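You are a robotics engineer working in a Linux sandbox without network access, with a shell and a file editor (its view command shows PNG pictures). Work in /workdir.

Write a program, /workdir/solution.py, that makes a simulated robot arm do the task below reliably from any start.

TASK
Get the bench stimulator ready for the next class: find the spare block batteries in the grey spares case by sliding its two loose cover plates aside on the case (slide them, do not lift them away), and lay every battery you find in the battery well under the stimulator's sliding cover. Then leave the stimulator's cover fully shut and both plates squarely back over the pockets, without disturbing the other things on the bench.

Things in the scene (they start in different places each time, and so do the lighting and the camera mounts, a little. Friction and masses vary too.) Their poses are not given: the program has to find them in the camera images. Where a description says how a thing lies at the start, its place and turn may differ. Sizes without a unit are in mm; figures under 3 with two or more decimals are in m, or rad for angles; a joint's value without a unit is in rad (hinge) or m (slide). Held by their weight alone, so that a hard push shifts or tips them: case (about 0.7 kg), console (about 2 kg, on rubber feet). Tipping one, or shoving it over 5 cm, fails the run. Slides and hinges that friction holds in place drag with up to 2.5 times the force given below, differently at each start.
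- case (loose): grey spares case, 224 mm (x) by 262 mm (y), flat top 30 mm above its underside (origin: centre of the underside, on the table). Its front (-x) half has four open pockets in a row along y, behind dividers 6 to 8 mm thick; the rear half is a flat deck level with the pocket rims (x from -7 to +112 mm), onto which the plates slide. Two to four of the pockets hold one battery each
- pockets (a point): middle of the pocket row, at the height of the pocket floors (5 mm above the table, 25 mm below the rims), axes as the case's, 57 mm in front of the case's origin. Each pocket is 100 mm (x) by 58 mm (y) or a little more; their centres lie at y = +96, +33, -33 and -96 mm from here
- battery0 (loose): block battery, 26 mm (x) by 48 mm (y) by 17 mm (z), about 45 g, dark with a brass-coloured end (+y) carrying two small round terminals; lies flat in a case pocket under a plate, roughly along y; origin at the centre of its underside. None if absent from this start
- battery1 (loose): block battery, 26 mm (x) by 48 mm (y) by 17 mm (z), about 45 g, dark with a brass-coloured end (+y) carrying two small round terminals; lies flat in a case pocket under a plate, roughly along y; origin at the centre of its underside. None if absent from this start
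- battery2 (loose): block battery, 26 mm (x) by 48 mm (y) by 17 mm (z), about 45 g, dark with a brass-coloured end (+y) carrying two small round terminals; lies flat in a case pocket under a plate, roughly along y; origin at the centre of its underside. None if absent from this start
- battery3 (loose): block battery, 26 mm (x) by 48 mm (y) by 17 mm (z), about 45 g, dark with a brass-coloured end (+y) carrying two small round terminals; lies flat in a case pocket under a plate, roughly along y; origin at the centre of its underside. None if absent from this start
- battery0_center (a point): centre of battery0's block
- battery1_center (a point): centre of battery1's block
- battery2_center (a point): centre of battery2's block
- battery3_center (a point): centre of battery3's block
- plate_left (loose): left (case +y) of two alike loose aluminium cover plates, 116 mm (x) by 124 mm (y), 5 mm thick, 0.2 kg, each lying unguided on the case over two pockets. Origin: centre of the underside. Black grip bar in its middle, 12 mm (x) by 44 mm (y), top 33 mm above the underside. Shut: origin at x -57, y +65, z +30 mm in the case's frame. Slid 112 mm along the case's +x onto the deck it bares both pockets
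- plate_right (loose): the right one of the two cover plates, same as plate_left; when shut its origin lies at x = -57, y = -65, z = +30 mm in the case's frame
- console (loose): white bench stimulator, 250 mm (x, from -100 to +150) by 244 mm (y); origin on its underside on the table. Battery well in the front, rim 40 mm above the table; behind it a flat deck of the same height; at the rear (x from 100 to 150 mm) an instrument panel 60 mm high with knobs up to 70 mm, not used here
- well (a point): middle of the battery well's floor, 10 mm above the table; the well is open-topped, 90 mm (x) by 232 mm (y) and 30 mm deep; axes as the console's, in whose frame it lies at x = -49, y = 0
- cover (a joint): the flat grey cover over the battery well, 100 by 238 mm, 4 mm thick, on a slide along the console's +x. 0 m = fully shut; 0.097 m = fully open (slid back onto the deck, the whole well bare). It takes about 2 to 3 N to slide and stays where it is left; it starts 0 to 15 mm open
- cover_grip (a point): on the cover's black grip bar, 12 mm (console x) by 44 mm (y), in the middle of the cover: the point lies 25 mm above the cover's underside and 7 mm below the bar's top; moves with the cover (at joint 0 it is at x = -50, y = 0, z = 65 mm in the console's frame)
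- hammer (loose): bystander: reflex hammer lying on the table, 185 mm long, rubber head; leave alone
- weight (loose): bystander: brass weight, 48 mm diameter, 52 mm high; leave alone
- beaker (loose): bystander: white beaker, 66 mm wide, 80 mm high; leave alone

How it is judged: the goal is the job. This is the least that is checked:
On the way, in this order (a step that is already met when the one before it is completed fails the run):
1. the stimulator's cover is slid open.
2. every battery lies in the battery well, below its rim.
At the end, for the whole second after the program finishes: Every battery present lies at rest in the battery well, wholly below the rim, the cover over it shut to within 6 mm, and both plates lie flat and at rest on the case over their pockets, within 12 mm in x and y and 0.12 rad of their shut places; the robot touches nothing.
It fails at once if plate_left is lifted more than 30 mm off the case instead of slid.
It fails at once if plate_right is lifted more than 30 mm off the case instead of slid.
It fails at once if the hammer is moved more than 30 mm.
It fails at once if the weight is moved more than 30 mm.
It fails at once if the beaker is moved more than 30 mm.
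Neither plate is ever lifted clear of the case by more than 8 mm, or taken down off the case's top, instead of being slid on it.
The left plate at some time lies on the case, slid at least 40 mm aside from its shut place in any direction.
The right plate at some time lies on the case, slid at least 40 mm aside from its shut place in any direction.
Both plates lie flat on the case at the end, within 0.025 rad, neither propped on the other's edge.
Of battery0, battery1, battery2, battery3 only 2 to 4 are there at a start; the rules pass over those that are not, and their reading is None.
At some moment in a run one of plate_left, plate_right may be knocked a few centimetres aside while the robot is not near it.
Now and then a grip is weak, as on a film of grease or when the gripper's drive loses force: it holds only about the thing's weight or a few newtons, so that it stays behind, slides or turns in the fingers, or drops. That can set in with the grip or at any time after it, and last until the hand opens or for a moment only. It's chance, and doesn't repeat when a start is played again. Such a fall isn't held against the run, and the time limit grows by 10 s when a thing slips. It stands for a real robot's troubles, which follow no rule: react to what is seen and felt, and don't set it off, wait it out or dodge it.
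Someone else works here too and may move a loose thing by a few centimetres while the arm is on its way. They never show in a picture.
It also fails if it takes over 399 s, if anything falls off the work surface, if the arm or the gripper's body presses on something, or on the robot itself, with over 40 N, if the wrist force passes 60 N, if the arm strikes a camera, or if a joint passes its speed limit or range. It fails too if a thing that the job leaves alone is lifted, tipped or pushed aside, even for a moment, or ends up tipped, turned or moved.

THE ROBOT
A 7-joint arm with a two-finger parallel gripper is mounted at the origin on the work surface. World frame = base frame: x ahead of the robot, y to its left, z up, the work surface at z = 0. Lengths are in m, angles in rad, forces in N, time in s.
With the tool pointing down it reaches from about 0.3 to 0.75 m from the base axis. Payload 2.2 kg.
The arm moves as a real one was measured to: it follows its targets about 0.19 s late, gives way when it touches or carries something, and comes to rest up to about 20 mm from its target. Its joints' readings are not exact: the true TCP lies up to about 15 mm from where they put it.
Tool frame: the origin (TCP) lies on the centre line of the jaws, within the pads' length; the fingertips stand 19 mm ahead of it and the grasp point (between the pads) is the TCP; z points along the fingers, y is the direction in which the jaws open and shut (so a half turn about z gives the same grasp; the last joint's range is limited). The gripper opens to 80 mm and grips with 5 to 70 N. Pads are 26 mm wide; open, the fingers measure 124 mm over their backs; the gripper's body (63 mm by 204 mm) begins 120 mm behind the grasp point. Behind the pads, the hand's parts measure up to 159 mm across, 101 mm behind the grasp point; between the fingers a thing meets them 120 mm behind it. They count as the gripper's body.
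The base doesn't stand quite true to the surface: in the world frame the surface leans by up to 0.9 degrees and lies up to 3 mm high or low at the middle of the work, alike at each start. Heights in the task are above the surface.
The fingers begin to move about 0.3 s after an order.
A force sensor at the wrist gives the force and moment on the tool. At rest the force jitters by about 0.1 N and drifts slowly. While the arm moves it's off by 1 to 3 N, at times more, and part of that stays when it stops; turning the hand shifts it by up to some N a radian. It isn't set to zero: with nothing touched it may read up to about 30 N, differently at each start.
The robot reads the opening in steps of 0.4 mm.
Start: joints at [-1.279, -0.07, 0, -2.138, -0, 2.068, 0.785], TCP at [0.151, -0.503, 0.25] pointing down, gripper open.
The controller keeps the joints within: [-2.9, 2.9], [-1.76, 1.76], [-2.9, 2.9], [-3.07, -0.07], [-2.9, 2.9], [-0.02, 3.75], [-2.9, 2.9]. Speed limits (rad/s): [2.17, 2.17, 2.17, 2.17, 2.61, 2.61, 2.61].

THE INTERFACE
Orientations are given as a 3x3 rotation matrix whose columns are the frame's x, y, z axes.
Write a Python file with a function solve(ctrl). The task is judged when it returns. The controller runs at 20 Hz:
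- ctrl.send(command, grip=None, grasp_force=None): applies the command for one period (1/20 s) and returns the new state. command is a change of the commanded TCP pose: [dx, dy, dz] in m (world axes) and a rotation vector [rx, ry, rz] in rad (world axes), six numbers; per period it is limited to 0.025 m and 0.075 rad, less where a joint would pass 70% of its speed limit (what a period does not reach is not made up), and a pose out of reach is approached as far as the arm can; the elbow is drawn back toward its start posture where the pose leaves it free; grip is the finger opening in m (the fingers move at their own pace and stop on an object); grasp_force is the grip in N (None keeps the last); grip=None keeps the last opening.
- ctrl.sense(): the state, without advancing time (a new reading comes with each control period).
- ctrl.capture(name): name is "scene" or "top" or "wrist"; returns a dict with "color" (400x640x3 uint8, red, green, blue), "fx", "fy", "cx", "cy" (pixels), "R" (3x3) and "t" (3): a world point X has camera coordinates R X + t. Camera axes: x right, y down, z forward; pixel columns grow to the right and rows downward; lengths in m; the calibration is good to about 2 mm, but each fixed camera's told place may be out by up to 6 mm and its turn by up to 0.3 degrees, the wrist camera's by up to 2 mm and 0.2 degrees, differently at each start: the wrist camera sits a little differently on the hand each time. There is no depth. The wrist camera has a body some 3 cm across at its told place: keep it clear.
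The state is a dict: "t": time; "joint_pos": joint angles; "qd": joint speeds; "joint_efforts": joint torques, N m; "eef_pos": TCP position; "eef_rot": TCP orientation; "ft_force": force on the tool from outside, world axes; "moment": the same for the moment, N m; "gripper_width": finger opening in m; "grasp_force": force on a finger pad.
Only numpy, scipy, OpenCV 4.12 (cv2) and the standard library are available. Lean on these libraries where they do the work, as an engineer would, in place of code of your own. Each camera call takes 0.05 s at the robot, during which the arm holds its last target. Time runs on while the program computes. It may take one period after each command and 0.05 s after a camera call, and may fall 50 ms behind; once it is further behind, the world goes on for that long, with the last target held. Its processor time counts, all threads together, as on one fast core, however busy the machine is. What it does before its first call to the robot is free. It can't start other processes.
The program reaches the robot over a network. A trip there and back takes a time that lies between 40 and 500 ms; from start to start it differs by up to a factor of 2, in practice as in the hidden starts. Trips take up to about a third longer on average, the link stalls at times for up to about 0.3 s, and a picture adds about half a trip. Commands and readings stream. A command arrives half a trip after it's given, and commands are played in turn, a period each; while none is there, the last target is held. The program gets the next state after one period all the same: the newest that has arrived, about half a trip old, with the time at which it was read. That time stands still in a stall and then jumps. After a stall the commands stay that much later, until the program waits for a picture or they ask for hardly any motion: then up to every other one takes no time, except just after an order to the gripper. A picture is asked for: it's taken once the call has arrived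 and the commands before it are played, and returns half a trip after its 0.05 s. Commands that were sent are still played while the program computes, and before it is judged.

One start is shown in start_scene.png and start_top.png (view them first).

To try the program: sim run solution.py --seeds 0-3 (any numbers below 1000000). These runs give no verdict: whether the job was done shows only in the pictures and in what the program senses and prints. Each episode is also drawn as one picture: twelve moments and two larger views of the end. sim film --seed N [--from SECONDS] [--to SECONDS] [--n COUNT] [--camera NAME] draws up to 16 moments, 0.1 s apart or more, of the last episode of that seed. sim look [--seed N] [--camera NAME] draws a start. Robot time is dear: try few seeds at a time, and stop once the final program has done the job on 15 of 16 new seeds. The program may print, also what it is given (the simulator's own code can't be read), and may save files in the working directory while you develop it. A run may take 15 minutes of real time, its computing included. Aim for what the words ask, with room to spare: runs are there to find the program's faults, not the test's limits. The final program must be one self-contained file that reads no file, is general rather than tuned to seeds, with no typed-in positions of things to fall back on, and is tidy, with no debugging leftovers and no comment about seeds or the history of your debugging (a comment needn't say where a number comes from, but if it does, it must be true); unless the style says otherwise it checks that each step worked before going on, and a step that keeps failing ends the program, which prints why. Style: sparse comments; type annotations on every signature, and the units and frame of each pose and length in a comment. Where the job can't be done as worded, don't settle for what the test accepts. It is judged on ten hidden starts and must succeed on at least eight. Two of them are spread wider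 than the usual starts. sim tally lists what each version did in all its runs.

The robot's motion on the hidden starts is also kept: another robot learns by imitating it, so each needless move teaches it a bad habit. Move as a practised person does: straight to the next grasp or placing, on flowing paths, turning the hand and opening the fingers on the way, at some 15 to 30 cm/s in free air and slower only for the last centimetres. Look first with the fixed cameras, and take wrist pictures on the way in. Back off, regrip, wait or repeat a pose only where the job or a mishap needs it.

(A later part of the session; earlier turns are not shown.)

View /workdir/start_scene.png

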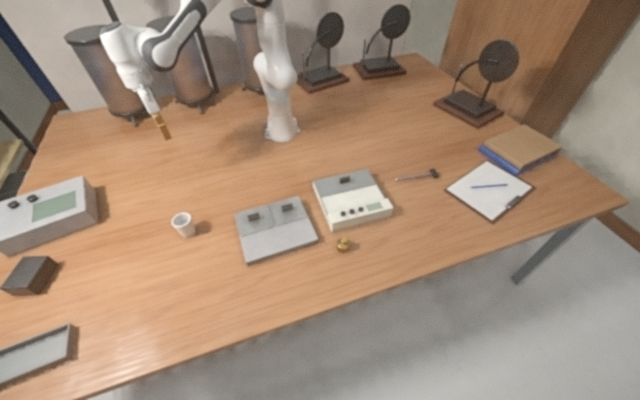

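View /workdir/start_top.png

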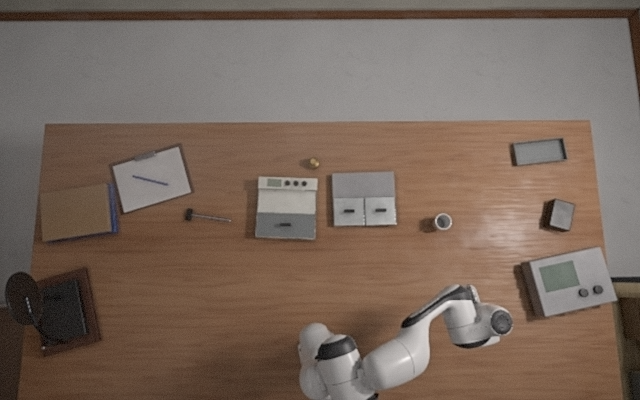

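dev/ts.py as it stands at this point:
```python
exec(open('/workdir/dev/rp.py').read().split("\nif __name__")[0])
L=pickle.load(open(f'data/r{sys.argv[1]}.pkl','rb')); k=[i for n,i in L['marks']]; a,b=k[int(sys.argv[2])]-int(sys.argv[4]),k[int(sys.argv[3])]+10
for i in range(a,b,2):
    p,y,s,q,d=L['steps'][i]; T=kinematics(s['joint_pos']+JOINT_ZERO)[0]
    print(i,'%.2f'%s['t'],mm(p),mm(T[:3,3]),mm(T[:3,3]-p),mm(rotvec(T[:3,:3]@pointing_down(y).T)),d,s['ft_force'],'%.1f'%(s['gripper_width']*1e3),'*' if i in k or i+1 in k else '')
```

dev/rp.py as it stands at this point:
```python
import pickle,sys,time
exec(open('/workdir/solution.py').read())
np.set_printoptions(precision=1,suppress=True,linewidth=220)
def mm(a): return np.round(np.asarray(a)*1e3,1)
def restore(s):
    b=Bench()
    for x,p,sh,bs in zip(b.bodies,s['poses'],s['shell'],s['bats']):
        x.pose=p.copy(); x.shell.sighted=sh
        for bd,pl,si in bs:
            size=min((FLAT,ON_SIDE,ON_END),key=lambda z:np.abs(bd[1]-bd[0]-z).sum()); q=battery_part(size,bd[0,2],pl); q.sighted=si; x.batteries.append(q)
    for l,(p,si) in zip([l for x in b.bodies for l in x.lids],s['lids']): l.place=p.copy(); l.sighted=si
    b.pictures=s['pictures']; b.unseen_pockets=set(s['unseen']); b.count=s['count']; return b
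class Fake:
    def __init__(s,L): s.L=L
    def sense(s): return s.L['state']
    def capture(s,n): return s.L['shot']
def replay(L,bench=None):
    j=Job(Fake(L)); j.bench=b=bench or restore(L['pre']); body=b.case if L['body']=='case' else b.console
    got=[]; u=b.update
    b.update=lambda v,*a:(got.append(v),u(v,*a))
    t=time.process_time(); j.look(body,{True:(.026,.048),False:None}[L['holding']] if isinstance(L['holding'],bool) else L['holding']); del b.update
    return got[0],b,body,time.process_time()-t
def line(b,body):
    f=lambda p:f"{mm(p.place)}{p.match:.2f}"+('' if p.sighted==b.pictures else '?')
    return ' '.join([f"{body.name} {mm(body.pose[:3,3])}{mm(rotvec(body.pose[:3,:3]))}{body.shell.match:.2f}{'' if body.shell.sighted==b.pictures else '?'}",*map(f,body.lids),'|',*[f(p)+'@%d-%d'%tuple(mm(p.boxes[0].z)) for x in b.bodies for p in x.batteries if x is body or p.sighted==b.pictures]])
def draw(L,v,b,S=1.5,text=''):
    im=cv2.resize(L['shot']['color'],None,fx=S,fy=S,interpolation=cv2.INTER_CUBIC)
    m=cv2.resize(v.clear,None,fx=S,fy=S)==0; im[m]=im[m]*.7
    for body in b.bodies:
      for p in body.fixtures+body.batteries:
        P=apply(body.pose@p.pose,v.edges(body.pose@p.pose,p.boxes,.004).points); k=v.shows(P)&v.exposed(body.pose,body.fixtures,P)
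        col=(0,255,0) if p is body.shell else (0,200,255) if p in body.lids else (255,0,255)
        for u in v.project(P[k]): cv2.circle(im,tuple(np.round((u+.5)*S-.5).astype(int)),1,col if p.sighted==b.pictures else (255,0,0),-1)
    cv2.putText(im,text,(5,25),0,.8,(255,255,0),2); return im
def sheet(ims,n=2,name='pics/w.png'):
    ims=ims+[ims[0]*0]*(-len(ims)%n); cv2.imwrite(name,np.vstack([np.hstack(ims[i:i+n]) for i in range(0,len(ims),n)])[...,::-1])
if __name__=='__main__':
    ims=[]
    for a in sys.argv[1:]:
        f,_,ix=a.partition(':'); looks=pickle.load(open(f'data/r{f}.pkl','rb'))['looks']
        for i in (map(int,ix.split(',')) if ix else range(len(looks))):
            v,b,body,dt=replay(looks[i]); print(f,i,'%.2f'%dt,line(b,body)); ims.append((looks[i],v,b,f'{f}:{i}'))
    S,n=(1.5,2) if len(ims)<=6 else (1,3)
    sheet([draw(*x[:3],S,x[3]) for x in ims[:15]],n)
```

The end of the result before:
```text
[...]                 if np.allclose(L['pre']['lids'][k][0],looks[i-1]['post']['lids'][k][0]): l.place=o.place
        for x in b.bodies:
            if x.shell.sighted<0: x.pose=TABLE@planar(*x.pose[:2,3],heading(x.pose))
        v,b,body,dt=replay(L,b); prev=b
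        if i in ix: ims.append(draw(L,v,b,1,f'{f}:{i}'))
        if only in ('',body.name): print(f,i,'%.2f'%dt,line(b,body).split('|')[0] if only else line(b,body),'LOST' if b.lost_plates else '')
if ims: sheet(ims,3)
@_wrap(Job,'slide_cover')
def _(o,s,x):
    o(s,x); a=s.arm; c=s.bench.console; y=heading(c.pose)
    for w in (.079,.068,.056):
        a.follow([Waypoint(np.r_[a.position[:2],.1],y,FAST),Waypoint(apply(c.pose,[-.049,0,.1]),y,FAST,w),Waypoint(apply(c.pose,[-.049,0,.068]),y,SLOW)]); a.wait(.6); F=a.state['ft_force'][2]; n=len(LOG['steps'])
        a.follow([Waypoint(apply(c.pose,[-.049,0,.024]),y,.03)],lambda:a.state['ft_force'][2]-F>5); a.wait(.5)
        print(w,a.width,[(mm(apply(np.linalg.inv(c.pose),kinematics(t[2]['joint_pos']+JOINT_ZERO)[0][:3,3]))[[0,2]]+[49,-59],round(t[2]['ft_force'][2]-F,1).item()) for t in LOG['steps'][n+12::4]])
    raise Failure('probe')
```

```bash
cd /workdir && export OMP_NUM_THREADS=1 && python3 dev/rp.py 12:3,4,5,7; grep -n "seed 12" -A40 dev/history.txt | tail -45
```

View /workdir/pics/w.png

```text
12 3 0.17 case [ 639.1 -238.3   -0.9][   9.7    0.5 -100. ]0.54 [53. 65.  0.]0.00? [-58.6 -66.3  -1.9]0.98 | [ -49.1   34.3 -170.2]0.96@5-22
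12 4 0.45 case [ 637.1 -238.2   -0.8][  9.7   0.5 -99.7]0.65 [53. 65.  0.]0.00? [ 53. -65.   0.]0.00? | [ -48.1   33.5 -174.4]0.96@5-22 [-48.5  95.1  68.1]0.96@5-22 [-48.4 -33.1 -14. ]0.96@5-22
12 5 0.52 case [ 636.4 -237.3   -0.7][  9.7   0.5 -99.5]0.66 [53. 65.  0.]0.00? [ 53. -65.   0.]0.00? | [-47.6  95.2  70.3]0.96@5-22 [ -47.    33.7 -147.4]1.00@5-22 [-47.3 -33.  -47.1]1.00@5-22
12 7 0.34 case [ 635.9 -237.5   -0.6][  9.7   0.5 -99.8]0.73 [53. 65.  0.]0.00? [ 54.4 -65.1  -4.7]0.00? | [-60.6 -96.  135.5]0.00?@5-22 [-47.3  93.9  42.6]1.00@5-22 [ -47.    33.  -129.8]1.00@5-22 [-47.1 -34.  -19.5]0.83@5-22
520:seed 12: ran (38.97 s, 1.73 s of it while the program computed)
521-  peaks (forces smoothed over 0.04 s; joint_speed as a share of its limit): {'wrist_N': 6.22, 'joint_speed': 0.46}; upsets: ['plate_left knocked at 17.3 s']
522-  printed:
523-      4.7 look0 console [583.5 348.8   5.7][   9.6    0.6 -117. ]1.00 [-43.   0.   0.]0.00? | 
524-      5.6 look1 console [584.  349.1   5.8][   9.6    0.6 -117.4]0.99 [-37.9   0.    0. ]0.89 | 
525-    7.6 grasp err[ 1.7  1.6 -1.5] w10.3 F[ 1.9 11.3 -1.6] True
526-    9.3 release err[-3.8  0.4  0.4] w10.6 F[-2.  12.2 -1.8] 
527-      12.1 look2 case [ 639.2 -237.7   -0.9][   9.7    0.5 -100.1]1.00 [-54.4  63.3 -12. ]0.94 [-58.4 -66.5  -1.9]0.84 | 
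528-    14.2 grasp err[ 1.2 -0.4  0.4] w10.3 F[ 3.2 12.6 -2.7] True
529-    15.8 release err[-1.4  1.3  3.3] w10.3 F[ 3.  12.7 -1.7] 
530-      17.6 look3 case [ 639.1 -238.3   -0.9][   9.7    0.5 -100. ]0.54 [53. 65.  0.]0.94? [-58.6 -66.3  -1.9]0.98 | [ -49.1   34.3 -170.2]0.96@5-22 
531-    19.5 grasp err[ 0.4 -1.2 -0.5] w10.3 F[ 3.8 12.8 -3.1] True
532-    21.1 release err[-2.4  1.4  3.3] w10.3 F[ 3.1 12.8 -1.4] 
533-      22.8 look4 case [ 637.1 -238.2   -0.8][  9.7   0.5 -99.7]0.65 [53. 65.  0.]0.94? [ 53. -65.   0.]0.98? | [ -48.1   33.5 -174.4]0.96@5-22 [-48.5  95.1  68.1]0.96@5-22 [-48.4 -33.1 -14. ]0.96@5-22 LOST
534-      24.0 look5 case [ 636.4 -237.3   -0.7][  9.7   0.5 -99.5]0.66 [53. 65.  0.]0.94? [ 53. -65.   0.]0.98? | [-47.6  95.2  70.3]0.96@5-22 [ -47.    33.7 -147.4]1.00@5-22 [-47.3 -33.  -47.1]1.00@5-22 LOST
535-      25.3 look6 case [ 636.5 -237.    -0.7][  9.7   0.5 -99.7]0.65 [53. 65.  0.]0.94? [ 54.4 -65.1  -4.7]0.85 | [-46.9  94.9  81.7]0.96@5-22 [ -46.5   33.  -172.6]0.92@5-22 [-46.7 -34.2 -56. ]1.00@5-22 [-60.6 -96.  135.5]1.00@5-22 LOST
536-      26.5 look7 case [ 635.9 -237.5   -0.6][  9.7   0.5 -99.8]0.73 [53. 65.  0.]0.94? [ 54.4 -65.1  -4.7]0.85? | [-60.6 -96.  135.5]1.00?@5-22 [-47.3  93.9  42.6]1.00@5-22 [ -47.    33.  -129.8]1.00@5-22 [-47.1 -34.  -19.5]0.83@5-22 LOST
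537-      27.6 look8 case [ 636.4 -237.6   -0.6][   9.7    0.5 -100.2]0.60 [53. 65.  0.]0.94? [ 54.3 -65.1  -3.6]0.80 | [-60.6 -96.  135.5]1.00?@5-22 [-46.8  94.2  57.3]0.92@5-22 [ -46.5   32.8 -129.4]0.96@5-22 [-46.6 -33.9 -65.9]0.96@5-22 LOST
538-      28.6 look9 case [ 636.6 -237.2   -0.6][   9.6    0.5 -100.3]0.70 [53. 65.  0.]0.94? [ 54.3 -65.3  -4.7]0.84 | [-60.6 -96.  135.5]1.00?@5-22 [-47.   95.2  74.2]1.00@5-22 [ -46.6   33.  -166.1]0.96@5-22 [-46.6 -33.4 -42.3]0.88@5-22 LOST
539-      29.8 look10 case [ 635.9 -237.6   -0.5][   9.6    0.5 -100.3]0.72 [53. 65.  0.]0.94? [ 53.5 -65.4  -1.7]0.84 | [-60.6 -96.  135.5]1.00?@5-22 [-47.5  94.2  75.5]0.96@5-22 [ -47.3   33.  -159.2]0.96@5-22 [-47.1 -33.6  -8.6]1.00@5-22 LOST
540-      30.8 look11 case [ 636.4 -237.5   -0.5][   9.6    0.5 -100.6]0.65 [53. 65.  0.]0.94? [ 54.3 -64.9  -0.7]0.81 | [-46.8  94.   80.2]1.00@5-22 [ -46.5   33.3 -153.2]1.00@5-22 [-46.6 -34.1 -60. ]0.92@5-22 [-60.3 -96.2  83.7]0.96@5-22 LOST
541-      32.0 look12 case [ 636.4 -238.9   -0.4][   9.6    0.5 -100.7]0.98 [53. 65.  0.]0.94? [ 54.4 -63.7  -2.4]0.87 | [-60.3 -96.2  83.7]0.96?@5-22 [-47.1  96.3  87.4]0.96@5-22 [ -46.6   34.7 -173.9]0.96@5-22 [-46.6 -32.3 -48.9]1.00@5-22 LOST
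542-      33.1 look13 case [ 636.2 -238.2   -0.3][   9.6    0.5 -100.7]0.80 [53. 65.  0.]0.94? [ 53.8 -64.7   2.1]0.73 | [-60.3 -96.2  83.7]0.96?@5-22 [-47.2  94.9  76.2]0.96@5-22 [ -46.8   33.8 -125.1]1.00@5-22 [-46.9 -33.3 -21.4]1.00@5-22 LOST
543-      34.2 look14 case [ 636.6 -237.7   -0.3][   9.6    0.5 -100.9]0.81 [53. 65.  0.]0.94? [ 53.8 -64.7   2.1]0.73? | [-60.3 -96.2  83.7]0.96?@5-22 [-47.   94.   50.9]0.96@5-22 [ -46.6   33.5 -170. ]1.00@5-22 [-46.5 -32.9 -67.2]0.96@5-22 LOST
544-      35.2 look15 case [ 636.6 -237.5   -0.2][   9.6    0.5 -101.1]0.81 [53. 65.  0.]0.94? [ 54.2 -64.8  -4.4]0.81 | [-47.2  95.   52. ]1.00@5-22 [ -46.8   33.1 -173.6]0.96@5-22 [-46.7 -33.9 -49.4]0.88@5-22 [-60.7 -96.1 125.4]1.00@5-22 LOST
545-      36.3 look16 case [ 636.3 -237.8   -0.2][   9.6    0.5 -101.2]0.70 [53. 65.  0.]0.94? [ 53.9 -65.3   0.3]0.80 | [-60.7 -96.1 125.4]1.00?@5-22 [-47.3  94.3  60.1]0.96@5-22 [ -46.9   33.1 -148.9]1.00@5-22 [-47.  -33.7  -8.4]0.94@5-22 LOST
546-      37.4 look17 case [ 636.5 -237.6   -0.1][   9.6    0.5 -101.3]0.75 [53. 65.  0.]0.94? [ 54.2 -64.5  -5.6]0.74 | [-60.7 -96.1 125.4]1.00?@5-22 [-47.   94.5  75.9]0.96@5-22 [ -46.6   33.5 -154.6]0.96@5-22 [-46.6 -33.7   3.4]1.00@5-22 LOST
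547-    Stopped: cannot see well enough to find a plate
548-    LOG /workdir/data/run_28575_1799221427.pkl
549-seed 8 drawn, picture: /workdir/pics/film_39_8.png
550-seed 10 drawn, picture: /workdir/pics/film_39_10.png
551-seed 11 drawn, picture: /workdir/pics/film_39_11.png
552:seed 12 drawn, picture: /workdir/pics/film_39_12.png
553-4 run
```

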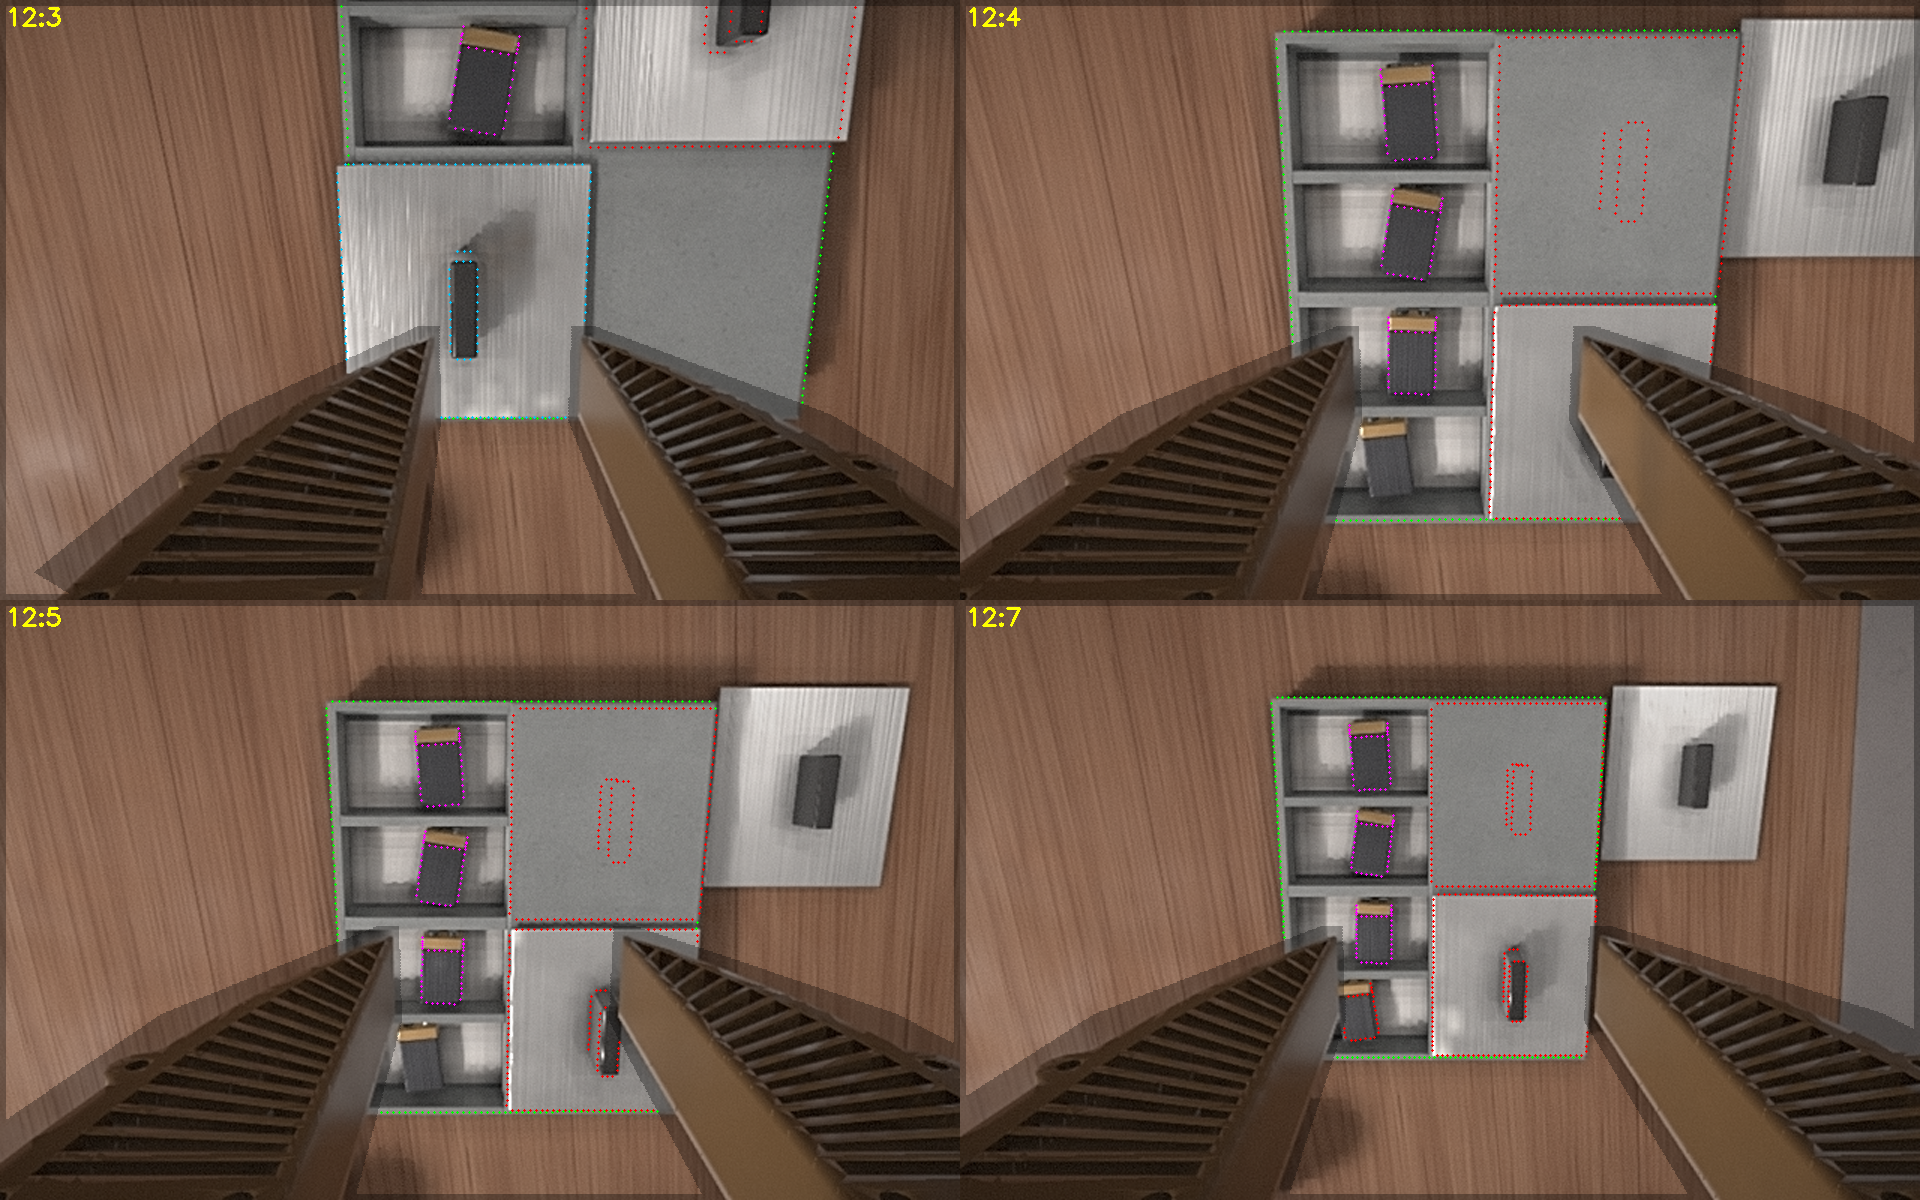

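```bash
cd /workdir && sim film --seed 12 --from 17.1 --to 18.6 --n 16 --camera top; grep -n "upsets" dev/history.txt | sed 's/.*upsets//' 
```

```bash
cd /workdir && python3 - <<'E'
import re
t=open('dev/history.txt').read()
for blk in re.split(r'(?=^seed \d+: )',t,flags=re.M):
    m=re.search(r'(plate_\w+) knocked at ([\d.]+)',blk)
    if not m: continue
    T=float(m[2]); print(blk.split('\n')[0],m[0])
    L=[(float(x[1]),x[0]) for x in re.finditer(r'^\s+([\d.]+) (look\d+ case|grasp|release).*$',blk,re.M)]
    pre=[l for t_,l in L if t_<=T+.3][-3:]; post=[l for t_,l in L if t_>T+.3 and 'look' in l][:2]
    for l in pre+['--']+post: print('    ',l.strip().split('|')[0][:150])
E
```

```text
picture: /workdir/pics/part_0_12.png
: ['console was moved 19 mm at 3.2 s', 'plate_right knocked at 53.3 s']
: ['console was moved 25 mm at 3.8 s', 'plate_right knocked at 33.4 s']
: ['console was moved 25 mm at 3.4 s', 'plate_right knocked at 33.4 s']
: ['plate_left knocked at 22.0 s']
: ['plate_left knocked at 30.2 s']
: ['plate_left knocked at 22.5 s']
: ['plate_left knocked at 30.2 s']
: ['console was moved 16 mm at 3.2 s', 'plate_right knocked at 15.6 s']
: ['console was moved 22 mm at 4.0 s', 'plate_right knocked at 39.2 s']
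: ['console was moved 16 mm at 3.2 s', 'plate_right knocked at 19.3 s']
: ['plate_left knocked at 24.0 s']
: ['plate_right knocked at 25.3 s']
: ['plate_left knocked at 17.3 s']
```

```text
seed 2: ran (85.48 s, 1.35 s of it while the program computed) plate_right knocked at 53.3
     42.5 grasp err[-0.8 -0.8 -0.5] w24.1 F[-1.2 -3.7 -9.9] True
     47.5 release err[-3.   0.7  1.4] w23.7 F[-1.6 -3.2 -9.9]
     51.8 grasp err[-0.7 -0.5 -3.5] w10.6 F[ -1.2  -3.  -13.6] True
     --
     56.5 look11 case [641.4 222.1   3. ][   0.8    1.7 -125.8]0.78 [ 56.1  69.1 -68.2]0.89 [ 32.8 -54.4 -43.4]0.91 
     64.9 look13 case [641.4 221.7   2.9][   0.9    1.8 -125.5]0.77 [ 56.1  69.1 -68.2]0.89? [ 32.3 -58.  -43.3]0.88 
seed 3: ran (66.78 s, 1.47 s of it while the program computed) plate_right knocked at 33.4
     23.5 look3 case [ 541.7 -295.    -2. ][-1.3 -1.1 24.9]0.86 [54.7 66.4 -2.4]0.97 [ 53.8 -63.1   5.8]1.00 
     25.9 grasp err[-2.9 -0.  -1.4] w24.1 F[ 4.3 -0.2  0.8] True
     31.4 release err[-0.9 -1.2  0.5] w24.1 F[ 3.4 -1.   4.9]
     --
     34.7 look5 case [ 539.6 -285.6   -1.9][-1.4 -1.  -2.3]0.62 [ 54.4  71.4 -22.9]1.00 [ 53.8 -63.1   5.8]1.00? 
     39.0 look6 case [ 535.  -284.8   -2.1][ -1.5  -1.1 -37.1]0.60 [55.9 72.6 11.3]0.97 [ 53.8 -63.1   5.8]1.00? 
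seed 3: ran (86.73 s, 0.39 s of it while the program computed) plate_right knocked at 33.4
     23.9 look4 case [ 542.6 -295.2   -2. ][ 9.5 -0.  23.9]0.79 [54.2 67.2 -2.1]0.97 [ 54.3 -63.4  16.7]1.00 
     26.3 grasp err[-2.5  0.6 -1.1] w24.1 F[ 4.3 -0.1  0.6] True
     31.7 release err[-1.1 -1.3 -0.8] w24.1 F[ 3.3 -0.9  4.3]
     --
     34.9 look6 case [ 539.5 -296.1   -2.1][ 9.5  0.1 -9. ]0.86 [ 53.6  82.9 -11. ]1.00 [ 54.3 -63.4  16.7]1.00? 
     45.2 look8 case [ 543.2 -293.7   -2.1][ 9.4 -0.1 26.1]0.60 [ 53.1  78.7 -41.1]1.00 [ 54.3 -63.4  16.7]1.00? 
seed 6: ran (37.84 s, 0.25 s of it while the program computed) plate_left knocked at 22.0
     18.5 grasp err[-0.2 -0.9 -1.3] w10.3 F[-5.7 12.2  1.8] True
     20.4 release err[ 1.2 -1.4  1.7] w10.3 F[-6.  12.   2.4]
     22.0 look3 case [488.5 285.    5. ][  9.8  -0.5 -43.1]0.74 [51.2 65.   2.4]0.98 [ 53. -65.   0.]0.91? 
     --
     31.5 look5 case [486.2 285.5   4.8][  9.8  -0.5 -31. ]0.66 [51.2 65.   2.4]0.98? [ 51.1 -66.1  -6.7]0.96 
seed 7: ran (77.89 s, 1.08 s of it while the program computed) plate_left knocked at 30.2
     22.6 release err[-0.5  0.6  1.9] w10.6 F[ 1.7 -9.   2.5]
     24.3 look3 case [ 642.  -174.4   -0.1][  9.4   0.4 -84.5]0.75 [54.  66.   4.8]0.94 [ 53.7 -64.3  16. ]1.00 
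     26.8 grasp err[-2.7 -1.2 -1.8] w24.1 F[ 2.4 -9.1  1. ] True
     --
     34.7 look5 case [ 644.7 -172.6    0. ][  9.4   0.4 -79. ]0.85 [16.8 54.7 61. ]1.00 [ 53.7 -64.3  16. ]1.00? 
     36.4 look6 case [ 643.3 -174.     0.1][  9.4   0.4 -84.5]0.70 [16.8 54.7 61. ]1.00? [ 52.5 -67.2  36.7]0.93 
seed 6: ran (71.34 s, 0.49 s of it while the program computed) plate_left knocked at 22.5
     19.0 grasp err[ 0.1 -0.5 -1.5] w10.3 F[-5.8 12.3  1.5] True
     20.9 release err[ 1.2 -1.3  1.7] w10.3 F[-5.8 11.9  2.4]
     22.4 look3 case [484.3 285.8   4.9][  9.8  -0.3 -40.2]0.73 [55.4 64.2  0.5]0.99 [ 53. -65.   0.]0.93? 
     --
     32.1 look5 case [485.8 285.8   4.8][  9.8  -0.4 -26.2]0.60 [55.4 64.2  0.5]0.99? [ 51.1 -66.6 -10.7]0.97 
     41.8 look7 case [484.9 285.    4.8][  9.7  -0.5 -37.1]0.67 [ 65.8 126.1  16.3]0.88 [ 51.1 -66.6 -10.7]0.97? 
seed 7: ran (99.16 s, 0.92 s of it while the program computed) plate_left knocked at 30.2
     22.5 release err[-0.5  0.4  1.8] w10.6 F[ 1.7 -8.9  2.5]
     24.3 look3 case [ 643.8 -172.9   -0. ][  9.4   0.1 -63.8]0.60 [ 53.5  63.9 -14.3]0.93 [ 53. -65.   0.]0.95? 
     26.8 grasp err[-2.   1.1 -1.9] w24.1 F[ 2.1 -9.2  1. ] True
     --
     34.5 look5 case [ 644.5 -172.4   -0.2][  9.4   0.1 -64.6]0.65 [ 53.5  63.9 -14.3]0.93? [ 53. -65.   0.]0.95? 
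     38.7 look6 case [ 644.7 -172.5   -0.1][  9.4   0.1 -65.4]0.89 [19.5 50.8 62.2]0.91? [ 53. -65.   0.]0.95? 
seed 8: ran (88.62 s, 1.38 s of it while the program computed) plate_right knocked at 15.6
     11.4 grasp err[-1.4 -1.6 -1.6] w10.6 F[0.3 0.9 8.7] True
     13.3 release err[ 0.4 -0.6  1.7] w10.6 F[-0.1  1.1  9. ]
     15.0 look2 case [500.8 220.    2.5][ 9.7 -0.6 82.2]0.82 [-57.2  64.1 -10.1]0.96 [ 53. -65.   0.]0.98? 
     --
     20.3 look3 case [497.5 218.    2.6][ 9.7 -0.5 72.3]0.83 [54.9 75.1 49.3]1.00 [-14.4 -63.7  15.3]0.59 
     24.7 look4 case [497.5 218.    2.6][ 9.7 -0.5 72.3]0.54? [54.9 75.1 49.3]0.78? [-14.4 -63.7  15.3]0.49? 
seed 9: ran (95.47 s, 0.59 s of it while the program computed) plate_right knocked at 39.2
     31.1 release err[-2.1 -2.8 -1. ] w24.1 F[-6.5 -4.3 -3.5]
     34.4 look5 case [ 607.9 -294.5   -2.1][ 9.5 -0.8 91.9]0.59 [ 56.1  66.2 -13. ]0.90 [ 53. -65.   0.]0.97? 
     36.7 grasp err[-2.1  0.4 -1.4] w24.1 F[-6.1 -3.1 -4.4] True
     --
     45.2 look7 case [ 608.4 -294.8   -2. ][ 9.4 -0.8 90.9]0.68 [ 53.9  74.6 -93.9]0.84 [ 53. -65.   0.]0.97? 
     49.2 look8 case [ 607.6 -295.4   -2. ][ 9.5 -0.9 90.3]0.62 [ 54.4  76.6 -89.7]0.93 [ 53. -65.   0.]0.97? 
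seed 8: ran (76.18 s, 0.6 s of it while the program computed) plate_right knocked at 19.3
     16.5 grasp err[0.8 0.2 0.8] w10.3 F[0.4 1.2 8.4] True
     18.1 release err[0.2 0.1 3.3] w10.3 F[-0.   1.   8.8]
     19.6 look3 case [499.  219.6   3.6][ 9.7 -0.4 82.9]1.00 [53.5 77.3 18.7]0.96 [ 53. -65.   0.]0.98? 
     --
     21.1 look4 case [499.9 218.8   3.6][ 9.7 -0.4 83. ]0.96 [53.5 77.3 18.7]0.96? [ 59.5 -43.1  30.1]0.96 
     29.0 look6 case [499.3 218.9   3.6][ 9.7 -0.4 82.9]1.00 [53.4 82.7 32.2]0.96 [ 58.8 -41.2  28.5]0.96 
seed 10: ran (68.58 s, 0.41 s of it while the program computed) plate_left knocked at 24.0
     18.9 release err[-0.6 -0.5  3.3] w10.3 F[ 2.4 16.2 11.1]
     20.4 look3 case [637.9 183.9   3.1][   9.7    0.6 -107.4]1.00 [51.  65.   3.1]0.96 [ 53. -65.   0.]0.89? 
     22.6 grasp err[ 1.5 -1.   0.5] w23.7 F[ 3.5 16.3  9.8] True
     --
     29.1 look5 case [637.4 184.3   3.1][   9.7    0.6 -107.4]0.90 [51.  65.   3.1]0.96? [ 49.2 -65.2   0.4]0.78 
     37.6 look7 case [637.2 184.3   3. ][   9.7    0.6 -107.5]1.00 [93.4 59.9 14.3]0.90 [ 49.4 -64.9   1.1]0.92 
seed 11: ran (60.15 s, 0.43 s of it while the program computed) plate_right knocked at 25.3
     19.7 release err[-2.4 -1.3  3.2] w10.3 F[-7.5  4.5 -4.5]
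     21.4 look3 case [539.4 166.1   3.3][   9.7    0.6 -144.4]0.73 [53.5 64.2 -2.9]0.90 [ 52.9 -67.8 -15.3]0.86 
     23.7 grasp err[-0.7 -1.4  1.2] w23.7 F[-7.5  5.1 -5.6] True
     --
     30.3 look5 case [540.4 166.7   3.3][   9.7    0.6 -144.4]0.97 [53.5 64.2 -2.9]0.90? [ 52.9 -67.8 -15.3]0.86? 
     31.6 look6 case [541.1 165.9   3.3][   9.7    0.6 -144.3]0.98 [53.5 64.2 -2.9]0.90? [ 97.7 -54.9  30.3]0.86 
seed 12: ran (38.97 s, 1.73 s of it while the program computed) plate_left knocked at 17.3
     14.2 grasp err[ 1.2 -0.4  0.4] w10.3 F[ 3.2 12.6 -2.7] True
     15.8 release err[-1.4  1.3  3.3] w10.3 F[ 3.  12.7 -1.7]
     17.6 look3 case [ 639.1 -238.3   -0.9][   9.7    0.5 -100. ]0.54 [53. 65.  0.]0.94? [-58.6 -66.3  -1.9]0.98 
     --
     22.8 look4 case [ 637.1 -238.2   -0.8][  9.7   0.5 -99.7]0.65 [53. 65.  0.]0.94? [ 53. -65.   0.]0.98? 
     24.0 look5 case [ 636.4 -237.3   -0.7][  9.7   0.5 -99.5]0.66 [53. 65.  0.]0.94? [ 53. -65.   0.]0.98?
```

View /workdir/pics/part_0_12.png

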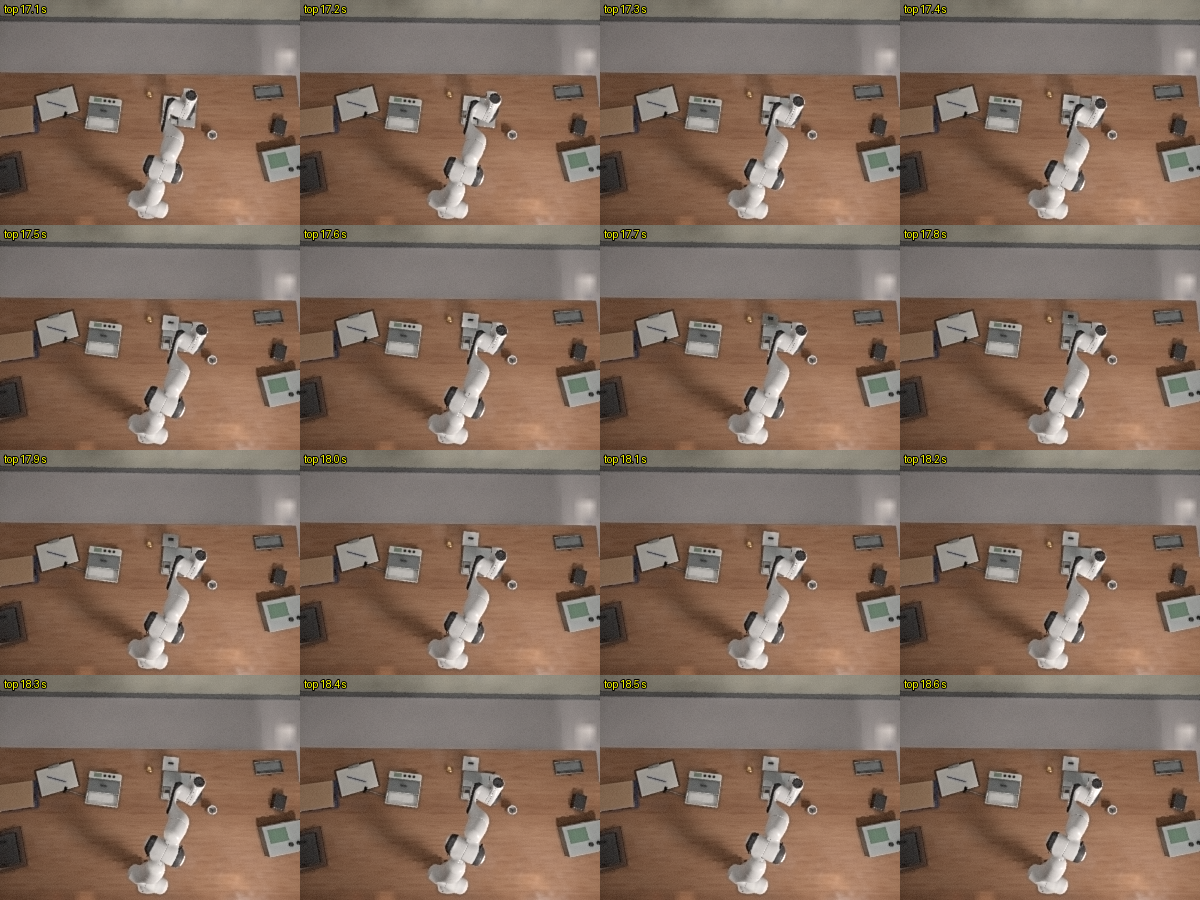

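```bash
cd /workdir && export OMP_NUM_THREADS=1 && cat > dev/st.py <<'E'
exec(open('/workdir/dev/rp.py').read().split("\nif __name__")[0])
import glob
bats=[]
for f in (2,3,6,7,8,9,10,11,12):
    looks=pickle.load(open(f'data/r{f}.pkl','rb'))['looks']; seen={}
    for L in looks:
        for bd,pl,si in L['post']['bats'][0]:
            if abs(bd[0,2]-.005)<1e-6: seen.setdefault(int(np.argmin(abs(np.array(POCKET_YS)-pl[1]))),pl)
    bats+=seen.values()
bats.sort(key=lambda p:p[0])
for pl in bats:
    out=[]
    for px in (.053,.049,.047,.045):
        b=Bench(); b.console.pose=planar(0,1,0)
        for p in b.plates: p.place[0]=px
        q=battery_part(FLAT,.005,pl); b.case.batteries.append(q); g=b.plan_grasp(b.case,q)
        out.append('None' if g is None else '%s w%.0f'%(mm((np.linalg.inv(q.pose)@g[0])[:3,3]),g[1]*1e3))
    print(mm(pl),*out,sep='\t')
E
python3 dev/st.py
```

```bash
cd /workdir && export OMP_NUM_THREADS=1 && cat > dev/pm.py <<'E'
exec(open('/workdir/dev/rp.py').read().split("\nif __name__")[0])
fit0=View.fit
def fit(s,body,parts,play,others=()):
    r=fit0(s,body,parts,play,others); p=parts[0]
    if p.boxes is PLATE:
        out=[]
        for box in PLATE:
            e=s.edges(r@p.pose,[box],.007); P=apply(r@p.pose,e.points); k=s.shows(P)&s.exposed(r,[p],P)
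            if not k.any(): out.append('  -   '); continue
            e=e[k].moved(r@p.pose); px,n=s.normals(e); m,c=s.offsets(px,n,e.cues,2.5); out.append('%.2f/%d'%(np.mean((c>.4)&(abs(m)<1.6)),k.sum()))
        if p.match<.86: print('   ',cur,mm(p.place),'%.2f'%p.match,*out)
    return r
View.fit=fit
for f in sys.argv[1:]:
    for i,L in enumerate(pickle.load(open(f'data/r{f}.pkl','rb'))['looks']):
        cur=f'{f}:{i}'
        if L['body']=='case': replay(L)
E
python3 dev/pm.py 8 10 11 12
```

```text
[-68.9 -97.5  31.3]	[-0.   0.  12.2] w45	[-0.   0.  12.2] w45	[-0.   0.  12.2] w45	[-0.   0.  12.2] w45
[-66.5 -94.  -27.3]	[-0.  -0.   8.5] w45	[-0.  -0.   8.5] w45	[-0.  -0.   8.5] w45	[-0.  -0.   8.5] w45
[ -65.   -95.7 -134.7]	[0.  0.  8.5] w45	[0.  0.  8.5] w45	[0.  0.  8.5] w45	[0.  0.  8.5] w45
[-64.1  33.2  97.5]	[0. 0. 8.] w45	[0. 0. 8.] w45	[0. 0. 8.] w45	[0. 0. 8.] w45
[ -63.8   32.7 -190.6]	[-0.  0.  8.] w45	[-0.  0.  8.] w45	[-0.  0.  8.] w45	[-0.  0.  8.] w45
[ -63.5   39.6 -191.9]	None	None	None	None
[ -63.1   33.1 6225.1]	[ 0. -0.  8.] w45	[ 0. -0.  8.] w45	[ 0. -0.  8.] w45	[ 0. -0.  8.] w45
[-63.  -34.8  36.5]	[0. 0. 8.] w45	[0. 0. 8.] w45	[0. 0. 8.] w45	[0. 0. 8.] w45
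[-62.4  96.8  68.5]	[0. 0. 8.] w45	[0. 0. 8.] w45	[0. 0. 8.] w45	[0. 0. 8.] w45
[-60.6 -96.  135.5]	[0. 0. 8.] w45	[0. 0. 8.] w45	[0. 0. 8.] w45	[0. 0. 8.] w45
[-60.1 -33.2 -60.7]	[-0.  0.  8.] w45	[-0.  0.  8.] w45	[-0.  0.  8.] w45	[-0.  0.  8.] w45
[ -60.1  -95.9 -112.5]	[ 0. -0.  8.] w45	[ 0. -0.  8.] w45	[ 0. -0.  8.] w45	[ 0. -0.  8.] w45
[ -59.9   93.1 6245.5]	[0. 0. 8.] w45	[0. 0. 8.] w45	[0. 0. 8.] w45	[0. 0. 8.] w45
[ -59.4  -95.7 -186.6]	[0. 0. 8.] w45	[0. 0. 8.] w45	[0. 0. 8.] w45	[0. 0. 8.] w45
[-59.4 -95.5 -25.9]	[0. 0. 8.] w45	[0. 0. 8.] w45	[0. 0. 8.] w45	[0. 0. 8.] w45
[-59.2 -33.7 -24.8]	[0. 0. 8.] w45	[0. 0. 8.] w45	[0. 0. 8.] w45	[0. 0. 8.] w45
[ -55.   -28.7 6082.6]	[0. 0. 8.] w45	[0. 0. 8.] w45	[0.  0.  9.7] w45	[-5.5  0.   8.5] w45
[-54.9  95.4 169.4]	[0. 0. 8.] w45	[0. 0. 8.] w45	[0.  0.  9.7] w45	[-5.5  0.   8. ] w45
[-54.8 -34.2 144.8]	[0. 0. 8.] w45	[0. 0. 8.] w45	[0.  0.  9.7] w45	[-5.5  0.   8. ] w45
[ -53.2  100.4 6102.9]	[0. 0. 8.] w45	[0.  0.  9.7] w45	[-5.5  0.   8. ] w45	[-5.5  0.   8. ] w45
[-53.1 -95.8 154.3]	[0. 0. 8.] w45	[0.  0.  9.7] w45	[-5.5  0.   8. ] w45	[-5.5  0.   8. ] w45
[-52.5 -94.9  78.8]	[0. 0. 8.] w45	[0.  0.  9.7] w45	[-5.5  0.   8. ] w45	[-5.5  0.   8. ] w45
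[-51.8  97.7 -93.8]	[0. 0. 8.] w45	[0.  0.  9.7] w45	[-5.5  0.   8. ] w45	[-5.5  0.   8. ] w45
[-50.9  36.7 139.7]	[-0.  0.  8.] w45	[-5.5  0.   8. ] w45	[-5.5  0.   8. ] w45	[-5.5  0.   9.7] w45
[ -50.4   96.  -135. ]	[ 0. -0.  8.] w45	[-5.5 -0.   8. ] w45	[-5.5 -0.   8. ] w45	[-5.5 -0.   9.7] w45
[-49.9  33.6   6. ]	[-0.  0.  8.] w45	[-0.   0.   9.7] w45	[-5.5  0.   8. ] w45	[-5.5  0.   9.7] w45
[-49.2 -30.5 167.5]	[0.  0.  9.7] w45	[-5.5  0.   8. ] w45	[-5.5  0.   9.7] w45	None
[ -49.1   34.3 -170.2]	[-0.   0.   9.7] w45	[-5.5 -0.   8. ] w45	[-5.5 -0.   9.7] w45	[-5.5 -7.   9.7] w45
[-48.5  95.1  68.1]	[-0.  0.  8.] w45	[-5.5  0.   8. ] w45	[-5.5  0.   9.7] w45	None
[-48.4 -33.1 -14. ]	[-0.  0.  8.] w45	[-5.5 -0.   8. ] w45	[-5.5 -0.   8. ] w45	[-5.5 -0.   9.7] w45
[-47.5  38.  160.3]	[ 0.   0.  12.2] w45	[-5.5  0.   9.7] w45	None	None
```

```text
    8:3 [53.6 74.8 19.2] 0.76 0.69/52 0.79/14 1.00/14
    8:3 [ 58.4 -59.   16.1] 0.69 0.79/19 0.55/11 0.64/11
    8:3 [ -9.7 -58.3 317.1] 0.46 0.50/48 0.38/16 0.44/16
    8:3 [ 58.4 -59.   16.1] 0.69 0.79/19 0.55/11 0.64/11
    8:3 [ -9.7 -58.3 317.1] 0.46 0.50/48 0.38/16 0.44/16
    8:4 [ 60.3 -65.2  31.8] 0.54 0.61/62 0.38/16 0.44/16
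    10:5 [ 49.2 -65.2   0.4] 0.78 0.80/61 0.69/16 0.88/16
    10:7 [ 49.   62.7 -38. ] 0.60 0.73/41 0.21/14 0.57/14
    10:11 [ 50.  -65.3   3.7] 0.83 0.94/49 0.44/16 0.88/16
    11:1 [-57.3 -65.4   9.1] 0.86 1.00/54 0.38/16 0.88/16
    11:2 [-55.7  64.7   6.8] 0.81 0.98/49 0.44/16 0.62/16
    11:5 [ 49.8 -66.9  -1. ] 0.42 0.63/65 0.00/16 0.00/16
    11:5 [ 96.2 -54.1  25.4] 0.70 0.96/51 0.25/16 0.31/16
    11:6 [ 52.  -67.5  -4.7] 0.40 0.59/66 0.00/16 0.00/16
    11:6 [ 97.7 -55.   28.9] 0.86 1.00/66 0.62/16 0.50/16
    11:6 [ 97.7 -54.9  30.3] 0.86 1.00/66 0.62/16 0.44/16
    11:9 [53.8 68.  49.5] 0.81 0.94/32 0.33/6 0.60/5
    11:9 [ 95.5 -53.5  27.9] 0.78 0.79/53 0.50/16 1.00/16
    11:10 [53.9 68.2 22.5] 0.74 0.89/53 0.19/16 0.69/16
    11:11 [-53.7 -67.    3.7] 0.81 0.78/50 0.88/16 0.81/16
    12:2 [-58.4 -66.5  -1.9] 0.84 1.00/22 0.62/13 0.75/12
    12:4 [50.  67.4 -3.1] 0.40 0.62/66 0.00/16 0.00/16
    12:4 [ -87.6   51.  -521.6] 0.44 0.48/63 0.38/16 0.38/16
    12:5 [51.4 63.   2.1] 0.47 0.67/66 0.00/16 0.00/16
    12:5 [ -88.9   54.4 -534.8] 0.43 0.44/61 0.25/16 0.38/16
    12:5 [ 53.7 -64.4  -4.5] 0.67 0.70/46 0.46/13 0.83/12
    12:5 [ 53.7 -64.4  -4.6] 0.68 0.70/46 0.46/13 0.83/12
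    12:6 [52.7 67.3  0.5] 0.48 0.71/66 0.00/16 0.00/16
    12:6 [ -87.4   48.2 -458.5] 0.49 0.52/66 0.31/16 0.62/16
    12:6 [ 54.4 -65.1  -4.7] 0.85 0.96/56 0.56/16 0.75/16
    12:7 [52.5 67.8 -0.9] 0.50 0.74/66 0.00/16 0.00/16
    12:7 [ -77.6    4.4 -542.2] 0.49 0.51/57 0.31/16 0.56/16
    12:7 [ 53.6 -65.7  -3.4] 0.64 0.67/55 0.50/16 0.69/16
    12:7 [ 53.6 -65.7  -2.9] 0.64 0.67/55 0.50/16 0.69/16
    12:8 [53.  67.7  0.1] 0.48 0.71/66 0.00/16 0.00/16
    12:8 [ -87.5   52.3 -459.1] 0.48 0.53/66 0.44/16 0.50/16
    12:8 [ 54.3 -65.1  -3.6] 0.80 0.88/52 0.50/16 0.81/16
    12:9 [52.7 67.4  0. ] 0.51 0.76/66 0.00/16 0.00/16
    12:9 [ -87.6   47.9 -467.1] 0.48 0.47/66 0.38/16 0.56/16
    12:9 [ 54.3 -65.3  -4.7] 0.84 0.93/54 0.56/16 0.81/16
    12:10 [52.4 67.8 -0.1] 0.49 0.74/66 0.00/16 0.00/16
    12:10 [ -87.3   51.1 -455.8] 0.48 0.50/64 0.44/16 0.69/16
    12:10 [ 53.5 -65.4  -1.7] 0.84 0.94/53 0.56/16 0.75/16
    12:11 [52.9 68.  -0.4] 0.51 0.76/66 0.00/16 0.00/16
    12:11 [-50.2  63.6 140.5] 0.45 0.42/66 0.25/16 0.44/16
    12:11 [ 54.3 -64.9  -0.7] 0.81 0.91/53 0.62/16 0.69/16
    12:12 [52.6 64.2 -5.7] 0.59 0.73/66 0.00/16 0.00/16
    12:12 [-43.8  13.9 471.7] 0.43 0.40/65 0.38/16 0.62/16
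    12:13 [52.5 68.4 -4.2] 0.50 0.74/66 0.00/16 0.00/16
    12:13 [ -87.7   52.1 -465. ] 0.50 0.41/61 0.56/16 0.75/16
    12:13 [ 53.8 -64.7   2.1] 0.73 0.76/54 0.56/16 0.81/16
    12:14 [52.6 68.1  3.9] 0.49 0.73/66 0.00/16 0.00/16
    12:14 [-26.7  30.1 561.1] 0.38 0.35/66 0.25/16 0.62/16
    12:14 [ 54.2 -64.5  -3.5] 0.62 0.62/52 0.50/16 0.75/16
    12:14 [ 54.2 -64.5  -3.9] 0.62 0.62/52 0.50/16 0.81/16
    12:15 [52.5 67.7  0.6] 0.50 0.74/66 0.00/16 0.00/16
    12:15 [ -76.7   64.4 -450.6] 0.42 0.48/66 0.12/16 0.25/16
    12:15 [ 54.2 -64.8  -4.4] 0.81 0.93/56 0.50/16 0.69/16
    12:16 [52.6 67.9  0.7] 0.51 0.76/66 0.00/16 0.00/16
    12:16 [ -83.9   53.1 -549.2] 0.49 0.48/60 0.25/16 0.56/16
    12:16 [ 53.9 -65.3   0.3] 0.80 0.91/53 0.56/16 0.69/16
    12:17 [52.6 59.4  0. ] 0.51 0.76/66 0.00/16 0.00/16
    12:17 [ -87.5   52.3 -466.4] 0.41 0.44/66 0.19/16 0.38/16
    12:17 [ 54.2 -64.5  -5.6] 0.74 0.81/52 0.50/16 0.75/16
```

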